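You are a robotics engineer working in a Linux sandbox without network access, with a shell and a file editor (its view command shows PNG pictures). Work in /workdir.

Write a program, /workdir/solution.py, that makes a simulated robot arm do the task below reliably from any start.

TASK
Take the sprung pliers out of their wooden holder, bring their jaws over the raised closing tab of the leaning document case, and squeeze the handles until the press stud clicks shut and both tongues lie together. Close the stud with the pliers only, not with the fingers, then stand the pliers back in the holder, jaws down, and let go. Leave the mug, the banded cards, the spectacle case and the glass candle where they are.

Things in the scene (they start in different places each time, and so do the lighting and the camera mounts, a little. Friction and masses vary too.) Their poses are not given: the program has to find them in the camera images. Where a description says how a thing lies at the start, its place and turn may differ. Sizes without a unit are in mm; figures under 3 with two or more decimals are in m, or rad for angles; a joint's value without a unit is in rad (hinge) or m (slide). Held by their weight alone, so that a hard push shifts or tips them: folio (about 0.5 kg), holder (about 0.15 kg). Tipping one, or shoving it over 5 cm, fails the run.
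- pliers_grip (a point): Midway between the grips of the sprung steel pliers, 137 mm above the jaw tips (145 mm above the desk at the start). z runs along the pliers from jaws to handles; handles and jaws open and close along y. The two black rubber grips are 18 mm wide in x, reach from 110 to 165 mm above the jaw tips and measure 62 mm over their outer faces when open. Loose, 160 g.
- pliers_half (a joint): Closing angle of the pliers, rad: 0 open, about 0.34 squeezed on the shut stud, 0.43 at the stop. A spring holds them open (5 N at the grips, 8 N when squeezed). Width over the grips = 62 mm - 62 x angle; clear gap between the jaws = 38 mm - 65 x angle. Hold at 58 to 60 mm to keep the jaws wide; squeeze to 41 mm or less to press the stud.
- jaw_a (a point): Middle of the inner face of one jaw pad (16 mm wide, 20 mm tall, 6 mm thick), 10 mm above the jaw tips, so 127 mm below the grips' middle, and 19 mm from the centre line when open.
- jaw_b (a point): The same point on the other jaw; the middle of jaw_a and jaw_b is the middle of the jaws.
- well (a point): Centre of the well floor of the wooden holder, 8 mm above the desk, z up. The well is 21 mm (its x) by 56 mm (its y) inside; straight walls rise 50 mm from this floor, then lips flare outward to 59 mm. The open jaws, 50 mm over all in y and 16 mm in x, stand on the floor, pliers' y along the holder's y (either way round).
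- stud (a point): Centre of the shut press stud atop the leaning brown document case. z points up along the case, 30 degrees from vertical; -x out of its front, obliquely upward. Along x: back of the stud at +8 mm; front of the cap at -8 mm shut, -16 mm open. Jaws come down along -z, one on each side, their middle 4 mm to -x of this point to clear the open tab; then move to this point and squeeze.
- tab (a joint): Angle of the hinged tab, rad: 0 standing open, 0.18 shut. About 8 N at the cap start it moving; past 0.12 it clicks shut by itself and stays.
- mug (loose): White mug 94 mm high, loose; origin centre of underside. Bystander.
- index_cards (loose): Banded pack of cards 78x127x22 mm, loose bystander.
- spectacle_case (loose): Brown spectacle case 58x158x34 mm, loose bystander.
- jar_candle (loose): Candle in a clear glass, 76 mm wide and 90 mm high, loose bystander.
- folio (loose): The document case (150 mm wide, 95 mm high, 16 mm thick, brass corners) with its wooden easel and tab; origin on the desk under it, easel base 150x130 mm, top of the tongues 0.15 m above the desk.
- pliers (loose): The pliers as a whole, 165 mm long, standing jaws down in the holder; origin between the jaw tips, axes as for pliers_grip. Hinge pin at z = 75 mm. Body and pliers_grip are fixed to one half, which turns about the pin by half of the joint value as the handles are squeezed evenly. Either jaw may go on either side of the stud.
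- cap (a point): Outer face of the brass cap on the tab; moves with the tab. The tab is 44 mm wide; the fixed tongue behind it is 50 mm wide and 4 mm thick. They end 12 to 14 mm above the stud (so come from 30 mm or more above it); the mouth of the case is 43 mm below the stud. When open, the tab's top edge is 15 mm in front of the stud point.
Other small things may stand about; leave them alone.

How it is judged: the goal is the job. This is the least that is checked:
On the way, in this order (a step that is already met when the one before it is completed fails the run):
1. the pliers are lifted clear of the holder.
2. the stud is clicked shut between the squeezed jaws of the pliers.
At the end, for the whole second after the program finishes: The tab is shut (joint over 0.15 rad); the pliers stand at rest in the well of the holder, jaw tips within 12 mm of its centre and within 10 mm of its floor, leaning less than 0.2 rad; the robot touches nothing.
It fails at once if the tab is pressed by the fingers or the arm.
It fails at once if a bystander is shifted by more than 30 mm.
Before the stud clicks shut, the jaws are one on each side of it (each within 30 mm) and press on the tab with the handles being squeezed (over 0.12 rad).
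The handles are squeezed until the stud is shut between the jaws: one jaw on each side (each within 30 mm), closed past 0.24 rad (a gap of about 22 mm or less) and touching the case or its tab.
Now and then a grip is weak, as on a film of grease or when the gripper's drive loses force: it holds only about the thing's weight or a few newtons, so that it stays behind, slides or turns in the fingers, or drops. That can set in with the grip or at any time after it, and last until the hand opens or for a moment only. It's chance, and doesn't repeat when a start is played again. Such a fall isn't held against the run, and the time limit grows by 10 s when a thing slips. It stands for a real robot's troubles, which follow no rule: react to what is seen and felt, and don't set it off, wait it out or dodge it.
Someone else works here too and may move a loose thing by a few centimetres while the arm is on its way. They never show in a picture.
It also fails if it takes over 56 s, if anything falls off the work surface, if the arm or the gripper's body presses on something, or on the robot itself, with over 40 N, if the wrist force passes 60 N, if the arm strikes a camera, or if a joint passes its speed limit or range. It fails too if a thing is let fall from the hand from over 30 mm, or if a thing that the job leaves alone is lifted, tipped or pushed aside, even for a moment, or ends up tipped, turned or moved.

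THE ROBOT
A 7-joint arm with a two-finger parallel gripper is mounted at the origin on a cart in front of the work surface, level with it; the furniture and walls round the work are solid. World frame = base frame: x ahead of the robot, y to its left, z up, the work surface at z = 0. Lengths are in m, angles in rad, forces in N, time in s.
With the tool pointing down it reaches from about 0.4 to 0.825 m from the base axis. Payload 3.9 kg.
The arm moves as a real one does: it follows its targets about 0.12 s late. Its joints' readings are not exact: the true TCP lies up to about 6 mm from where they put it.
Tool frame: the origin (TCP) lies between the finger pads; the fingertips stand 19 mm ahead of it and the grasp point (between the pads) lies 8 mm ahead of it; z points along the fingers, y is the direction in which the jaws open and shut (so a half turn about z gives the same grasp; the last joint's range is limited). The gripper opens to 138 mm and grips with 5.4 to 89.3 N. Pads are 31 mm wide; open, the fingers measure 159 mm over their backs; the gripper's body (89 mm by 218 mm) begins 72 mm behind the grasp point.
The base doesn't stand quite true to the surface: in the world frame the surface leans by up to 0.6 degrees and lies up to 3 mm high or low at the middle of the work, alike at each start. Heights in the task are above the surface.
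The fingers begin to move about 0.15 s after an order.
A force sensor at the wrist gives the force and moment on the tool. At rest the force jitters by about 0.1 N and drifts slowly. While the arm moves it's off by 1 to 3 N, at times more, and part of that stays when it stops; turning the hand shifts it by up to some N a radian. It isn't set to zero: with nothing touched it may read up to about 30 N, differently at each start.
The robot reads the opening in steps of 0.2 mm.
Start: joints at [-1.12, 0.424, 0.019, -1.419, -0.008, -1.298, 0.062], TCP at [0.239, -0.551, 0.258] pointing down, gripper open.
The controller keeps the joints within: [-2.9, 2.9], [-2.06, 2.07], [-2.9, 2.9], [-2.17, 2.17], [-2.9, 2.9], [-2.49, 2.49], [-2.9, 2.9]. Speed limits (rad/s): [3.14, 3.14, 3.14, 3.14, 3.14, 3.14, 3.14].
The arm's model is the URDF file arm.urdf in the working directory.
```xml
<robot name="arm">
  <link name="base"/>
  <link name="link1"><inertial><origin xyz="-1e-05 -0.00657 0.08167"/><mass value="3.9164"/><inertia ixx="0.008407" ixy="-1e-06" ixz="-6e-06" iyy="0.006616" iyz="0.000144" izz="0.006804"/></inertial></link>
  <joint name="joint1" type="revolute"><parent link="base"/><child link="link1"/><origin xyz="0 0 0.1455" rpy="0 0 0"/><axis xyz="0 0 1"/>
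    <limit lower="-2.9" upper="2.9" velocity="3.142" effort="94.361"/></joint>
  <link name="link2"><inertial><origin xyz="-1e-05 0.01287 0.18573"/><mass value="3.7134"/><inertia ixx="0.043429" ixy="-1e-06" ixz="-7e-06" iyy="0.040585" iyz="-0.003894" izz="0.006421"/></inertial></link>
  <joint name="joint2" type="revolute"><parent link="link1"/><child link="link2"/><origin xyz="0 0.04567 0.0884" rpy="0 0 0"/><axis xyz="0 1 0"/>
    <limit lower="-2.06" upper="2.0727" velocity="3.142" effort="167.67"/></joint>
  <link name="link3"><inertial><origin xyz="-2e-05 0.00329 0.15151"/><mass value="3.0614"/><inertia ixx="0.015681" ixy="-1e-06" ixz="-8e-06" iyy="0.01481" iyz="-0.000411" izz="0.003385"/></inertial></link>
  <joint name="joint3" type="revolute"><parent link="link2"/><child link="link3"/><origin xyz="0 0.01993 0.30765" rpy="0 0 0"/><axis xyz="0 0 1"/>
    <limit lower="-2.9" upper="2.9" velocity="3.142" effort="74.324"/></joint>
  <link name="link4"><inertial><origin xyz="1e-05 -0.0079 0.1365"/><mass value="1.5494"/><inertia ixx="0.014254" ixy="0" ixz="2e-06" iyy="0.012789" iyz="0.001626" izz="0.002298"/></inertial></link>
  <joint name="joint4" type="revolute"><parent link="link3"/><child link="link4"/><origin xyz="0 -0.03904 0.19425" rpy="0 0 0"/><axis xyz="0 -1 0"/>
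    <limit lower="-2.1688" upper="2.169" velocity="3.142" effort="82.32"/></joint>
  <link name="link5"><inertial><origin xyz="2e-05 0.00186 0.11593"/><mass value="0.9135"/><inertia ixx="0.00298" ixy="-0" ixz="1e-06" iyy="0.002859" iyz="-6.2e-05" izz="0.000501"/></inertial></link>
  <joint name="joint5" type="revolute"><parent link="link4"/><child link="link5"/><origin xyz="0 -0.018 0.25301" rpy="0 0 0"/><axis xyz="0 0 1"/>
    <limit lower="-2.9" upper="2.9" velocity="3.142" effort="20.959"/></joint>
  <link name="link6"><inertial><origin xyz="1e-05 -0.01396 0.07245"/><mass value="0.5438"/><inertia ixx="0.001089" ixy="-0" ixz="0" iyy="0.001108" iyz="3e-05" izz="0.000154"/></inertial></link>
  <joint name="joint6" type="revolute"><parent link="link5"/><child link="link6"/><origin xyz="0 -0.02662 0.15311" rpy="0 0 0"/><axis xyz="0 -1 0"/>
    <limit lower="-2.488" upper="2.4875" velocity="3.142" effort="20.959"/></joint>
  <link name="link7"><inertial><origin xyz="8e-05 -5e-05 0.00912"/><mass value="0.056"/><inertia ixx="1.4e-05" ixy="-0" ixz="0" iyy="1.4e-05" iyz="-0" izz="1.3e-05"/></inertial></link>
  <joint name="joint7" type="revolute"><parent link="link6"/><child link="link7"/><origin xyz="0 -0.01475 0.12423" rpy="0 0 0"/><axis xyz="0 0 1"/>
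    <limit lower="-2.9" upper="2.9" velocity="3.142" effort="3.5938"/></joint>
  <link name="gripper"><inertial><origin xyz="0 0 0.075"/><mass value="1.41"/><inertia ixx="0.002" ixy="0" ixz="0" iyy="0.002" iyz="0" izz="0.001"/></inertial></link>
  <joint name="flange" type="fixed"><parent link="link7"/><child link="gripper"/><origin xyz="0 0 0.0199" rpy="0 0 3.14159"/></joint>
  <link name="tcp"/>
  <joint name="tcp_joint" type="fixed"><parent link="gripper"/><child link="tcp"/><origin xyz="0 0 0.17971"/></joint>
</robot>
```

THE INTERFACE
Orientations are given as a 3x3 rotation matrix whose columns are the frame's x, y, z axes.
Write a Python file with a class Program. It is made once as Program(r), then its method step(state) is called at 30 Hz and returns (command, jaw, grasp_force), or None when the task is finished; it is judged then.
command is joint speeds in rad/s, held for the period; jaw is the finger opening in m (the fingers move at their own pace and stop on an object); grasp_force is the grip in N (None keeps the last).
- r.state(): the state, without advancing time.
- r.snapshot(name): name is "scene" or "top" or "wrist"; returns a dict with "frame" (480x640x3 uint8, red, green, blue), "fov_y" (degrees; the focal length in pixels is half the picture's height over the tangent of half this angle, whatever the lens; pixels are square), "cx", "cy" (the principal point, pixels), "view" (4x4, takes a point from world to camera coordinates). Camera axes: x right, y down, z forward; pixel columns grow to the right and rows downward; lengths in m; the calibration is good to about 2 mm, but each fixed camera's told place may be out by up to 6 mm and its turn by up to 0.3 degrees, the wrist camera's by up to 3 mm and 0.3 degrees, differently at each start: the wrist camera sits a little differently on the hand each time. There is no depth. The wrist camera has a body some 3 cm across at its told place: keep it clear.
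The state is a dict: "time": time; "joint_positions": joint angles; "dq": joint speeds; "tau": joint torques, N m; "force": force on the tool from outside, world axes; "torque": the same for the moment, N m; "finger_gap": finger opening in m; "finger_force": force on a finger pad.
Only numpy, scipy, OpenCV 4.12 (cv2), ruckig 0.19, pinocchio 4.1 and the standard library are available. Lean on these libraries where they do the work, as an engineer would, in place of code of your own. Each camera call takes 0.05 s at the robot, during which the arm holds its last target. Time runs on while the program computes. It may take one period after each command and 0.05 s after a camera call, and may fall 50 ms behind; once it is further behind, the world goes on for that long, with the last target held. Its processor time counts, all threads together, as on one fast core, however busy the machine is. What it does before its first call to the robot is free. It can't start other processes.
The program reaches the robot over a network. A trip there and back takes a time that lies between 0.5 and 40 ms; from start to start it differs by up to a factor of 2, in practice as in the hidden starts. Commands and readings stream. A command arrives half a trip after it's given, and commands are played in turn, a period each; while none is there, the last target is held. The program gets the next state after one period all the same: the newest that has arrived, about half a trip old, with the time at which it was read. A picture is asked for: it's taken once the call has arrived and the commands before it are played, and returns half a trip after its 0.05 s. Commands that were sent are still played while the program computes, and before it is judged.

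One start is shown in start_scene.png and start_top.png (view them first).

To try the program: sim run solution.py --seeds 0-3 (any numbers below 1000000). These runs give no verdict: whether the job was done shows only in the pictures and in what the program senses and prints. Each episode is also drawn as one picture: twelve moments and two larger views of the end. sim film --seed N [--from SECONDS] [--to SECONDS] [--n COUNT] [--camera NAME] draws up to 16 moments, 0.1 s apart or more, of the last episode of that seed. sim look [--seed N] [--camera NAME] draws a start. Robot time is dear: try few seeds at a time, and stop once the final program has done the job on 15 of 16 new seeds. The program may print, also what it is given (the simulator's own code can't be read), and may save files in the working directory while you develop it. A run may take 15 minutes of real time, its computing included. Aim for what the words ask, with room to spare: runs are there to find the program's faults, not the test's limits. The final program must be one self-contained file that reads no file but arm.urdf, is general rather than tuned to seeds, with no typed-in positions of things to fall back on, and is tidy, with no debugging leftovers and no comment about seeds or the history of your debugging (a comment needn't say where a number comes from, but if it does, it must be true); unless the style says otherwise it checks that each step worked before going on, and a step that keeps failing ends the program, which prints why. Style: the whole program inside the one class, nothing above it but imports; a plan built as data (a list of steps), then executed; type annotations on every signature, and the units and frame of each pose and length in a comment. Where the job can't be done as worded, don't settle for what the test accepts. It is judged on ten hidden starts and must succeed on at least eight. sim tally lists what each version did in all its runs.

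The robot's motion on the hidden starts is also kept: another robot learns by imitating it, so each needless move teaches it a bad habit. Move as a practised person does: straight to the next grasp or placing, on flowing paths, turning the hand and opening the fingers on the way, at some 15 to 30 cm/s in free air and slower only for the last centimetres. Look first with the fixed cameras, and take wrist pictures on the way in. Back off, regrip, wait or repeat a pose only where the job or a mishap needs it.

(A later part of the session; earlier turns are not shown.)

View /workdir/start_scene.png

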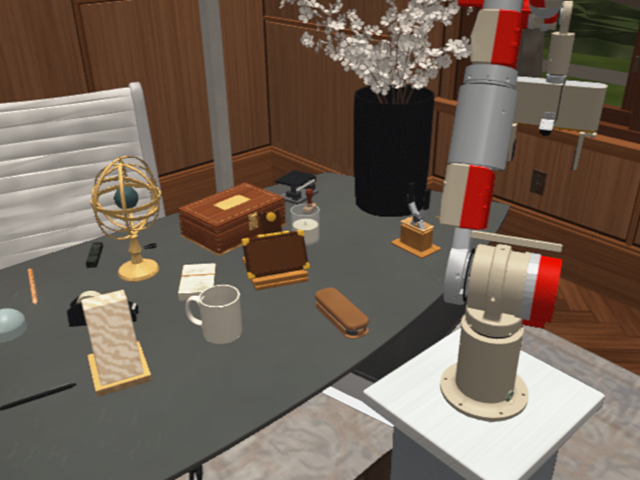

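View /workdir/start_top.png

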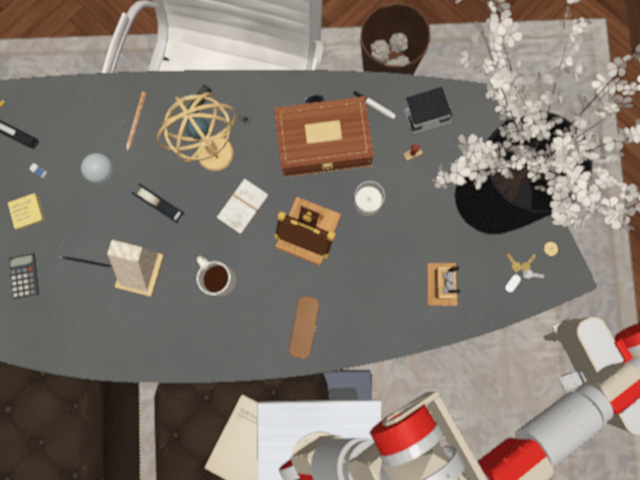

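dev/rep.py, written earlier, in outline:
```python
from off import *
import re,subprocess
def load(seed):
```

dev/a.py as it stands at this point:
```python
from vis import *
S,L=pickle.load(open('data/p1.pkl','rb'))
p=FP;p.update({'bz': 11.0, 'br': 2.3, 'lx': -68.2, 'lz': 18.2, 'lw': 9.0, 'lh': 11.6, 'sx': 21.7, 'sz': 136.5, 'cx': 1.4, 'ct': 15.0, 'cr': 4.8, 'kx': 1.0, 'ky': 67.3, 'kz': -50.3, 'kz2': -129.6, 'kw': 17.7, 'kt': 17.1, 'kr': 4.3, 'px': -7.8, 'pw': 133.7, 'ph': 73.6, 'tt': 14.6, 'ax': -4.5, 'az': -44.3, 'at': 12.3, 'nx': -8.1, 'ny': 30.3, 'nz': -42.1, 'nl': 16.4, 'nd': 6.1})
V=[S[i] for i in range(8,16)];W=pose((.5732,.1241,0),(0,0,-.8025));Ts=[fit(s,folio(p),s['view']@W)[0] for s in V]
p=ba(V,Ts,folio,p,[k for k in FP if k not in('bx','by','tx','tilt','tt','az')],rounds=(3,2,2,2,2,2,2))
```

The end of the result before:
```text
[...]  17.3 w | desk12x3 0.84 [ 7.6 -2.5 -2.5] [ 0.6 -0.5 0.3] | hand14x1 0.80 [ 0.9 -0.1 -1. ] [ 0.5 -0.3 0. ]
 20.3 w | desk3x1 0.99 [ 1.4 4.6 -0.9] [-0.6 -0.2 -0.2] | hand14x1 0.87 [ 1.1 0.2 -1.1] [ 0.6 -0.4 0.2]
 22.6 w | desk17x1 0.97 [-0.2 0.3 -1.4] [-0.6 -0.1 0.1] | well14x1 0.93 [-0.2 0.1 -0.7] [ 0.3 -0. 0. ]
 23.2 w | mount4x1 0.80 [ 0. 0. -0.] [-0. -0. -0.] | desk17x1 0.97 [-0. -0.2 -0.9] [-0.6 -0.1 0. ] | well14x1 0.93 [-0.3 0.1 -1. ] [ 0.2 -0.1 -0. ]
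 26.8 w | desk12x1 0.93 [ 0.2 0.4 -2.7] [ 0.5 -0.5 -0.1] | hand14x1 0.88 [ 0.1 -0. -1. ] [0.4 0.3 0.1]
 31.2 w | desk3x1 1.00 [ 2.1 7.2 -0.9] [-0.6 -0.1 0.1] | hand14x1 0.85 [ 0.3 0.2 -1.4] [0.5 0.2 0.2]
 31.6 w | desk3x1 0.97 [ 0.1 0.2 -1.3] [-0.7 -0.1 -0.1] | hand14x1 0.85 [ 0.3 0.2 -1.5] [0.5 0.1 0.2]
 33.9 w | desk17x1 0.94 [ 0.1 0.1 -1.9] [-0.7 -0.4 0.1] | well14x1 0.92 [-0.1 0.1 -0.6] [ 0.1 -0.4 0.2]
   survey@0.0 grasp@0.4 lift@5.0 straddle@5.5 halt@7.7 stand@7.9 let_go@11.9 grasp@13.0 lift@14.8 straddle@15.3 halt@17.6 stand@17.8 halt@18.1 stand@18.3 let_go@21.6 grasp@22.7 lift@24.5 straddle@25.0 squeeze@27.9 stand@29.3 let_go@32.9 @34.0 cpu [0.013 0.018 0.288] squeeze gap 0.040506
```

```bash
cd /workdir; python3 dev/rep.py 6 >/dev/null
```

View /workdir/data/r1.png

View /workdir/pics/film_8_6.png

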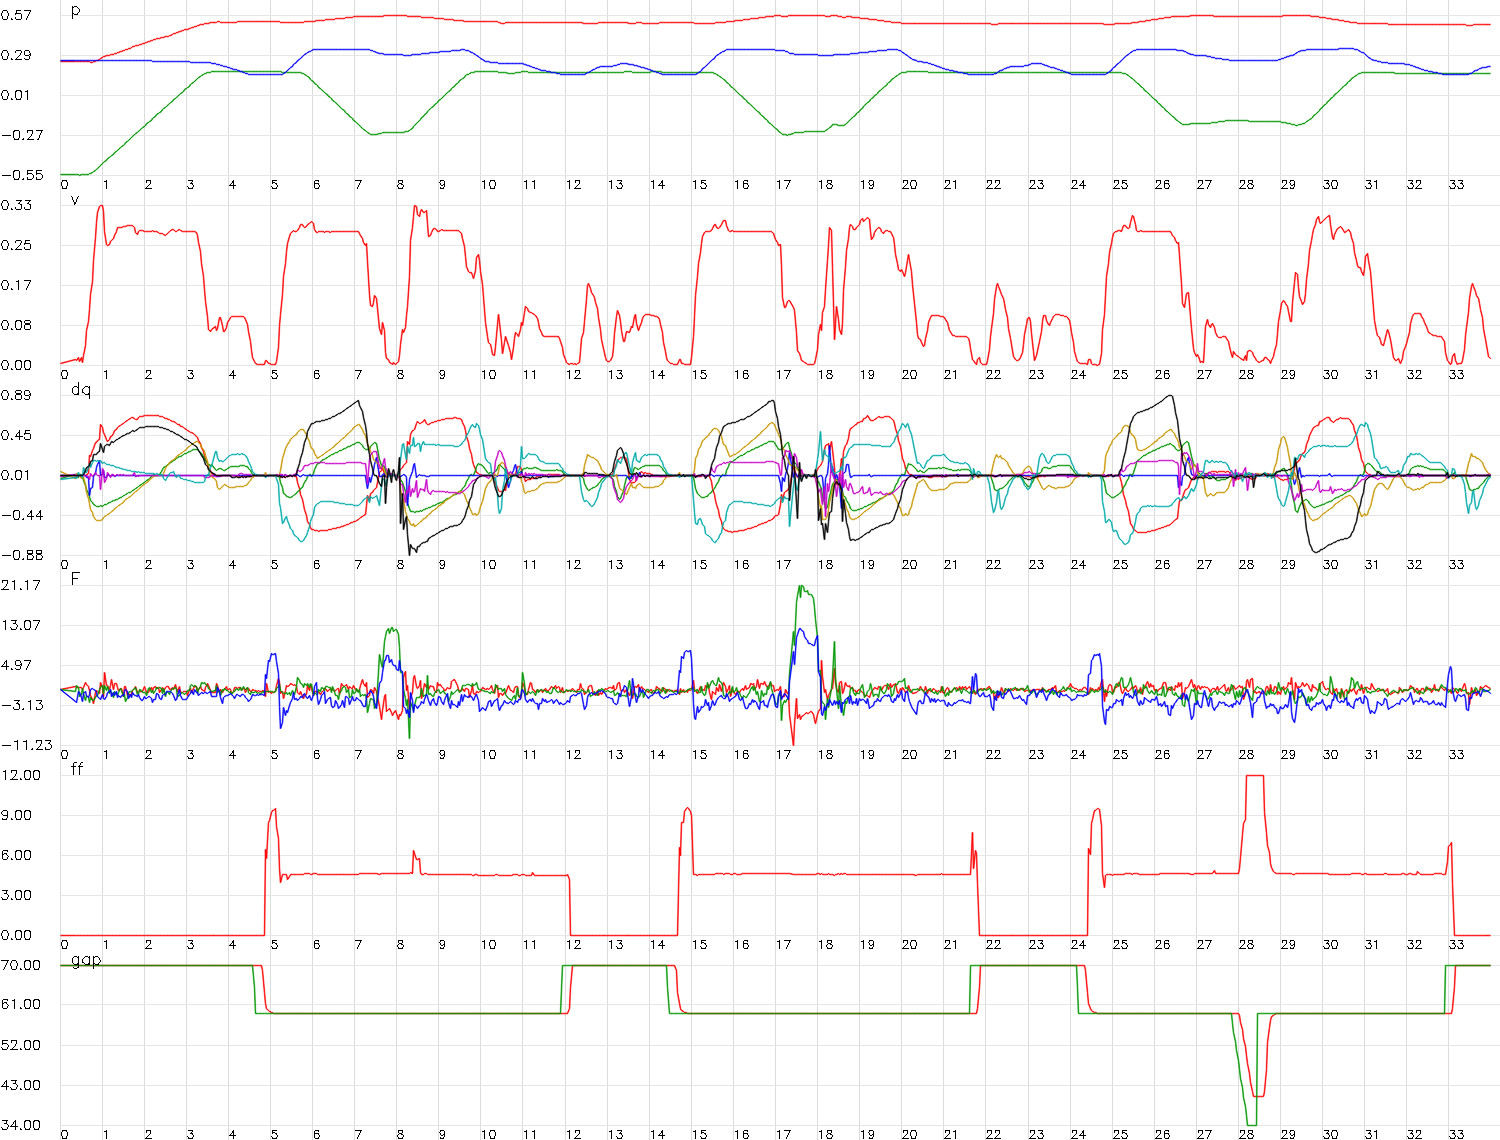

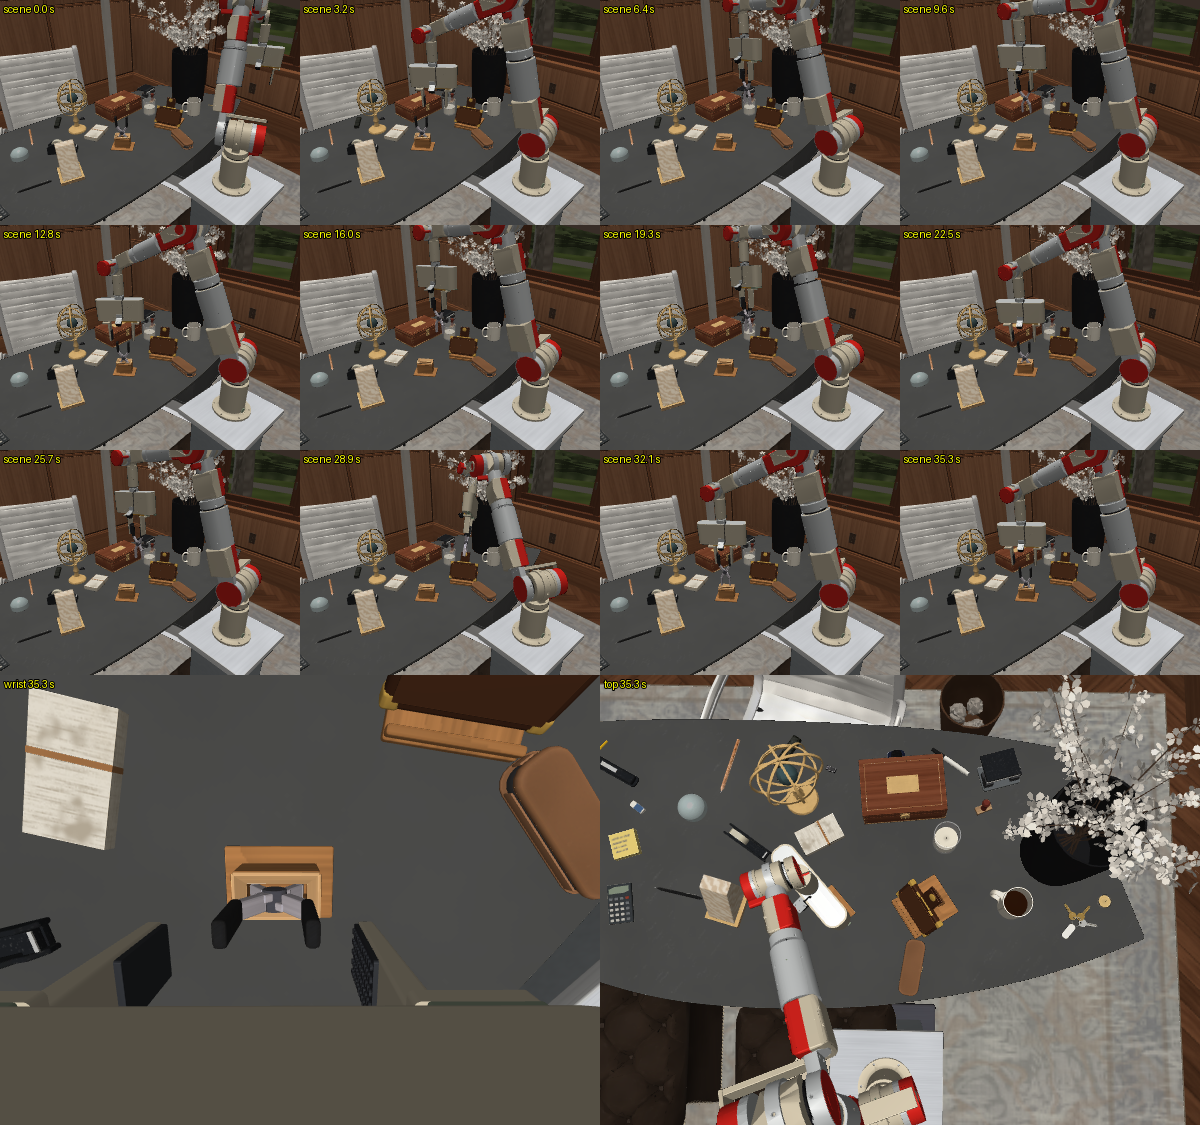

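```bash
cd /workdir; cat > dev/a.py <<'E'
from rep import *
L=load(6);S=[x for x in L if x[0]=='st'];t=np.array([x[1]['time'] for x in S]);g=lambda k:np.array([x[1][k] for x in S])
F=g('force');M=g('torque');q=g('joint_positions')
m=lambda X,a,b:X[(t>a)&(t<b)].mean(0)
for a,b in((7.75,7.95),(17.6,17.8),(27,27.1),(27.6,27.7)):
    T=fk(m(q,a,b));f=m(F,a,b)-m(F,27.5,27.7);mo=m(M,a,b)-m(M,27.5,27.7);R=T[:3,:3]
    print(T[:3]);fl=R.T@f;ml=R.T@mo;print('f',f,'tool',fl,'line',np.cross(fl,ml)/(fl@fl))
    for y in(-.109,.109):print([(T@[x,y,-.064,1])[:3] for x in(-.0445,.0445)])
for x in L:
    if x[0]=='fit' and len(x[1][0])==12 and x[6]>.8:print(x[5][:3,3])
sh=[x for x in L if x[0]=='shot']
save('data/m0.png',grid([x[2]['frame'] for x in (sh[1],sh[3],sh[8],sh[11])],2),1.4)
E
python3 dev/a.py; sim film --seed 6 --from 7.3 --to 8.5 --n 4 --camera top;  sim film --seed 6 --from 17.2 --to 18.4 --n 4
```

```text
[[-0.9014 -0.3757 -0.2152  0.5617]
 [-0.4329  0.7766  0.4577 -0.249 ]
 [-0.0048  0.5057 -0.8627  0.2936]]
f [-4.8335 12.7113  8.6897] tool [-1.188  16.082  -0.6385] line [-0.005   0.003   0.0846]
[array([ 0.6565, -0.3437,  0.2939]), array([ 0.5763, -0.3822,  0.2934])]
[array([ 0.5746, -0.1744,  0.4041]), array([ 0.4944, -0.2129,  0.4037])]
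[[-0.9001 -0.3806 -0.2119  0.5657]
 [-0.4355  0.7746  0.4587 -0.2468]
 [-0.0104  0.5051 -0.863   0.2914]]
f [-5.3155 20.7954 13.3997] tool [-4.4121 24.8994 -0.8991] line [-0.0113  0.0009  0.0816]
[array([ 0.6609, -0.3412,  0.292 ]), array([ 0.5807, -0.3799,  0.2911])]
[array([ 0.5779, -0.1723,  0.4021]), array([ 0.4978, -0.2111,  0.4012])]
[[-0.8333 -0.4841 -0.267   0.5625]
 [-0.5528  0.7275  0.4063 -0.1892]
 [-0.0024  0.4861 -0.8739  0.2869]]
f [ 0.1699 -0.0108 -0.213 ] tool [-0.1351 -0.1937  0.1364] line [ 0.078  -0.0381  0.0232]
[array([ 0.6695, -0.2699,  0.29  ]), array([ 0.5953, -0.3191,  0.2897])]
[array([ 0.5639, -0.1113,  0.3959]), array([ 0.4898, -0.1605,  0.3957])]
[[-0.8308 -0.4866 -0.2702  0.5568]
 [-0.5565  0.7164  0.4208 -0.1714]
 [-0.0112  0.5    -0.866   0.2587]]
f [ 0.2506 -0.1631 -0.1003] tool [-0.1163 -0.289  -0.0495] line [ 0.0057 -0.0035  0.0071]
[array([ 0.6641, -0.2517,  0.2601]), array([ 0.5901, -0.3012,  0.2591])]
[array([ 0.558 , -0.0955,  0.3691]), array([ 0.4841, -0.145 ,  0.3681])]
[ 0.5228 -0.1613  0.0009]
[ 0.5263 -0.162  -0.0022]
[ 0.5093 -0.0996 -0.0025]
[ 0.5097 -0.0995 -0.0027]
picture: /workdir/pics/part_0_6.png
picture: /workdir/pics/part_1_6.png
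```

```bash
cd /workdir; cat > dev/a.py <<'E'
from rep import *
for seed,a,b in((4,2.4,4.8),(5,5.2,6.3),(5,14.0,15.2)):
  L=load(seed);S=[x for x in L if x[0]=='st'];t=np.array([x[1]['time'] for x in S]);g=lambda k:np.array([x[1][k] for x in S])
  for x in S[::2]:
    if a<x[1]['time']<b:
        A=fk(x[1]['joint_positions'])@[0,0,.145,1];B=fk(x[2])@[0,0,.145,1];print(round(x[1]['time'],2),(A[:3]*1e3).round(1),(B[:3]*1e3).round(1),((x[1]['joint_positions']-x[2])*1e3).round(0),round(x[1]['finger_force'],1))
  print()
E
python3 dev/a.py
```

```text
2.42 [ 476.8 -151.9   93.2] [ 486.3 -147.7   85.1] [-14. -18.   3.  -2.  -2. -20. -23.] 0.0
2.48 [ 481.5 -147.2   90.4] [ 486.4 -147.6   77.2] [ -4. -18.   3.  11.  -1. -31. -12.] 0.0
2.6 [ 490.  -146.9   83.4] [ 486.4 -147.6   69.9] [  1. -12.   3.  20.  -1. -24.  -4.] 0.0
2.67 [ 489.9 -147.    78.8] [ 486.5 -147.6   65.3] [  1. -12.   3.  21.  -1. -26.  -3.] 0.0
2.73 [ 489.1 -147.2   72.4] [ 486.9 -147.9   61.5] [  2. -10.   2.  16.  -1. -22.  -0.] 0.0
2.8 [ 488.  -147.2   67. ] [ 487.8 -148.5   55.8] [  3. -11.   1.  15.  -2. -26.   3.] 0.0
2.87 [ 488.5 -147.2   62.2] [ 488.9 -149.2   49.3] [  3. -14.   1.  16.  -1. -31.   6.] 0.0
2.93 [ 489.1 -147.8   56.4] [ 490.  -149.8   42.7] [  3. -15.   1.  17.  -1. -33.   7.] 0.0
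3.0 [ 489.6 -148.6   49.9] [ 491.1 -150.5   36.1] [  3. -16.   1.  16.  -1. -34.   8.] 0.0
3.07 [ 490.3 -149.4   43.2] [ 492.2 -151.2   29.6] [  3. -16.   1.  15.  -1. -34.   8.] 0.0
3.13 [ 491.1 -150.2   36.6] [ 493.3 -151.9   23. ] [  3. -17.   1.  15.  -1. -34.   7.] 0.0
3.2 [ 492.1 -151.    30. ] [ 494.4 -152.5   16.4] [  2. -17.   1.  14.  -1. -34.   7.] 0.0
3.27 [ 493.1 -151.7   23.4] [ 495.4 -153.2   10.2] [  2. -17.   1.  13.  -1. -33.   7.] 0.0
3.33 [ 494.1 -152.4   16.8] [ 496.1 -153.6    6.1] [  2. -14.   1.  11.  -1. -27.   6.] 0.0
3.4 [ 494.8 -153.    10.8] [ 496.3 -153.7    5. ] [  1.  -8.   1.   6.  -1. -16.   3.] 0.0
3.47 [ 495.1 -153.4    6.7] [ 496.3 -153.7    4.9] [-0. -2.  1.  2. -0. -6.  1.] 0.0
3.53 [ 495.6 -153.7    5.2] [ 496.3 -153.7    4.9] [-1. -0.  1.  0. -0. -2.  0.] 0.0
3.6 [ 496.  -153.7    4.8] [ 496.3 -153.7    4.9] [-1.  0.  1. -0. -0. -0. -0.] 0.0
3.67 [ 496.2 -153.8    4.8] [ 496.3 -153.7    4.9] [-1.  0.  1. -0. -0.  0. -0.] 0.0
3.73 [ 496.2 -153.8    4.8] [ 496.3 -153.7    4.9] [-1.  0.  1. -0. -0.  0. -0.] 0.0
3.8 [ 496.2 -153.8    4.8] [ 496.3 -153.7    4.9] [-1.  0.  1. -0. -0.  0. -0.] 0.0
3.87 [ 496.8 -154.     5.3] [ 496.3 -153.7    4.9] [-0. -0.  1.  0. -1.  1. -0.] 6.1
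3.93 [ 497.1 -153.9    5.5] [ 496.3 -153.7    5.3] [-0. -0.  1.  0. -0.  1. -1.] 8.8
4.0 [ 497.  -154.     5.5] [ 496.3 -153.7    8.1] [-0.  3.  1. -3. -1.  8. -1.] 9.8
4.07 [ 497.  -154.     5.5] [ 496.2 -153.8   14.7] [ -0.  11.   1. -11.  -1.  23.  -0.] 10.0
4.13 [ 496.1 -153.3    5.6] [ 496.  -153.8   25.3] [  0.  22.   1. -24.  -0.  46.  -0.] 7.1
4.2 [ 488.3 -151.6    7.2] [ 495.9 -153.8   39.9] [ -0.  35.   1. -42.  -0.  61.  -0.] 3.7
4.27 [ 482.8 -151.2   16.4] [ 495.6 -153.9   57.6] [ -2.  43.   1. -55.  -0.  69.   0.] 4.5
4.33 [ 483.3 -152.4   30.3] [ 495.4 -153.9   76.3] [ -3.  45.   1. -64.  -1.  82.   0.] 4.5
4.4 [ 485.3 -153.3   47.1] [ 495.2 -154.    95. ] [ -4.  43.   1. -70.  -1.  90.   0.] 4.5
4.47 [ 487.7 -154.    65.5] [ 495.6 -153.2  113.6] [ -3.  39.   1. -75.  -3.  96.   7.] 4.5
4.53 [ 488.6 -153.9   84.2] [ 497.5 -150.3  132.3] [ -4.  34.   1. -81.  -9.  98.  29.] 4.5
4.6 [ 489.  -152.9  102.7] [ 501.3 -144.8  150.2] [ -5.  26.   0. -89. -19.  97.  62.] 4.5
4.67 [ 491.2 -150.2  121.2] [ 506.9 -136.7  165.2] [ -6.  16.   0. -93. -31.  91. 101.] 4.5
4.73 [ 495.3 -145.4  138.9] [ 514.  -126.1  176.4] [ -7.   4.   0. -91. -43.  81. 143.] 4.5

5.27 [393.5 353.8   5.9] [393.5 353.9   6. ] [-0.  0.  1. -0. -1.  0. -0.] 0.0
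5.33 [393.5 353.8   5.8] [393.5 353.9   6. ] [-0.  0.  1. -0. -1.  0. -0.] 0.0
5.4 [393.5 353.8   6. ] [393.5 353.9   6. ] [-0.  0.  1. -0. -1. -0. -0.] 6.7
5.47 [393.8 354.    6.5] [393.5 353.9   6.1] [-0. -0.  1.  1. -1. -1. -0.] 8.7
5.53 [393.9 354.    6.6] [393.5 353.9   7.4] [-0.  1.  0. -1. -1.  2. -0.] 10.0
5.6 [393.9 354.    6.6] [393.4 353.9  12. ] [-0.  6.  1. -6. -1. 13. -0.] 10.1
5.67 [393.8 353.9   6.6] [393.3 353.8  20.6] [ -0.  16.   1. -17.  -1.  33.   0.] 9.3
5.73 [391.2 351.7   7. ] [393.2 353.7  33.2] [ -0.  29.   1. -33.  -1.  54.   0.] 4.8
5.8 [385.5 345.6  11.9] [393.1 353.5  49.6] [ -0.  39.   1. -49.  -2.  64.   0.] 4.5
5.87 [384.6 343.7  23.9] [392.9 353.4  68. ] [ -1.  43.   1. -60.  -2.  75.   0.] 4.6
5.93 [387.4 345.6  39.5] [392.7 353.2  86.7] [ -2.  44.   1. -67.  -2.  89.   0.] 4.5
6.0 [389.3 346.9  57.4] [392.6 352.6 105.4] [ -2.  41.   1. -71.  -3.  95.  -1.] 4.6
6.07 [389.4 346.7  75.9] [392.8 349.8 124. ] [  4.  39.   1. -73.  -5.  97.  -5.] 4.6
6.13 [389.4 346.6  94.5] [393.4 343.3 142.5] [ 18.  39.   1. -73. -10. 100. -15.] 4.6
6.2 [388.2 346.  113.1] [394.6 333.1 159.2] [ 38.  38.   1. -68. -15.  99. -28.] 4.6
6.27 [389.3 340.  131.4] [396.2 319.2 172.2] [ 56.  36.   1. -58. -21.  92. -43.] 4.6

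14.02 [387.9 344.6  84.3] [388.8 343.9  78.2] [  1.  -3.   2.  12.  -1. -18.   1.] 4.6
14.08 [390.1 345.8  82.6] [388.8 344.   71.6] [  1.  -8.   2.  18.  -2. -23.   2.] 4.6
14.15 [390.2 345.3  79.7] [388.8 344.1  64.9] [  1. -14.   1.  20.  -3. -29.   4.] 4.6
14.22 [389.7 344.   74.5] [388.7 344.2  58.3] [  1. -17.   1.  21.  -4. -34.   4.] 4.6
14.28 [389.6 343.4  67.7] [388.7 344.3  51.6] [  1. -17.   1.  20.  -5. -34.   4.] 4.6
14.35 [389.9 343.5  60.7] [388.7 344.4  44.9] [  1. -17.   1.  19.  -5. -34.   3.] 4.6
14.42 [389.5 343.9  53.5] [388.7 344.5  39.2] [  1. -15.   1.  18.  -4. -32.   3.] 4.6
14.48 [389.2 343.9  46.5] [388.7 344.5  35.1] [  1. -12.   1.  14.  -3. -26.   2.] 4.6
14.55 [388.9 343.8  40.4] [388.7 344.6  31.3] [ -0. -10.   1.  11.  -2. -22.   1.] 4.6
14.62 [389.  343.9  35.8] [388.7 344.6  27.3] [ -1.  -9.   1.  11.  -1. -20.  -0.] 4.6
14.68 [389.  344.2  31.7] [388.8 344.7  23.3] [ -1.  -9.   1.  11.  -1. -20.  -1.] 4.6
14.75 [389.  344.3  27.6] [388.8 344.7  19.3] [ -1.  -9.   1.  10.  -0. -20.  -1.] 4.6
14.82 [388.9 344.3  23.5] [388.8 344.8  15.3] [ -1.  -9.   1.  10.  -0. -20.  -1.] 4.6
14.88 [388.9 344.4  19.5] [388.8 344.8  11.3] [ -1.  -9.   1.  10.  -0. -20.  -2.] 4.6
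14.95 [388.8 344.5  15.4] [388.8 344.8   7.8] [ -1.  -9.   1.   9.   0. -18.  -2.] 4.6
15.02 [388.8 344.5  11.5] [388.8 344.9   6.6] [ -1.  -6.   1.   6.   0. -12.  -2.] 4.6
15.08 [388.6 344.4   8.2] [388.8 344.9   6.6] [-1. -2.  1.  2.  0. -5. -2.] 4.6
15.15 [388.4 344.2   7. ] [388.8 344.9   6.6] [-1. -0.  1.  1.  0. -3. -1.] 5.8
```

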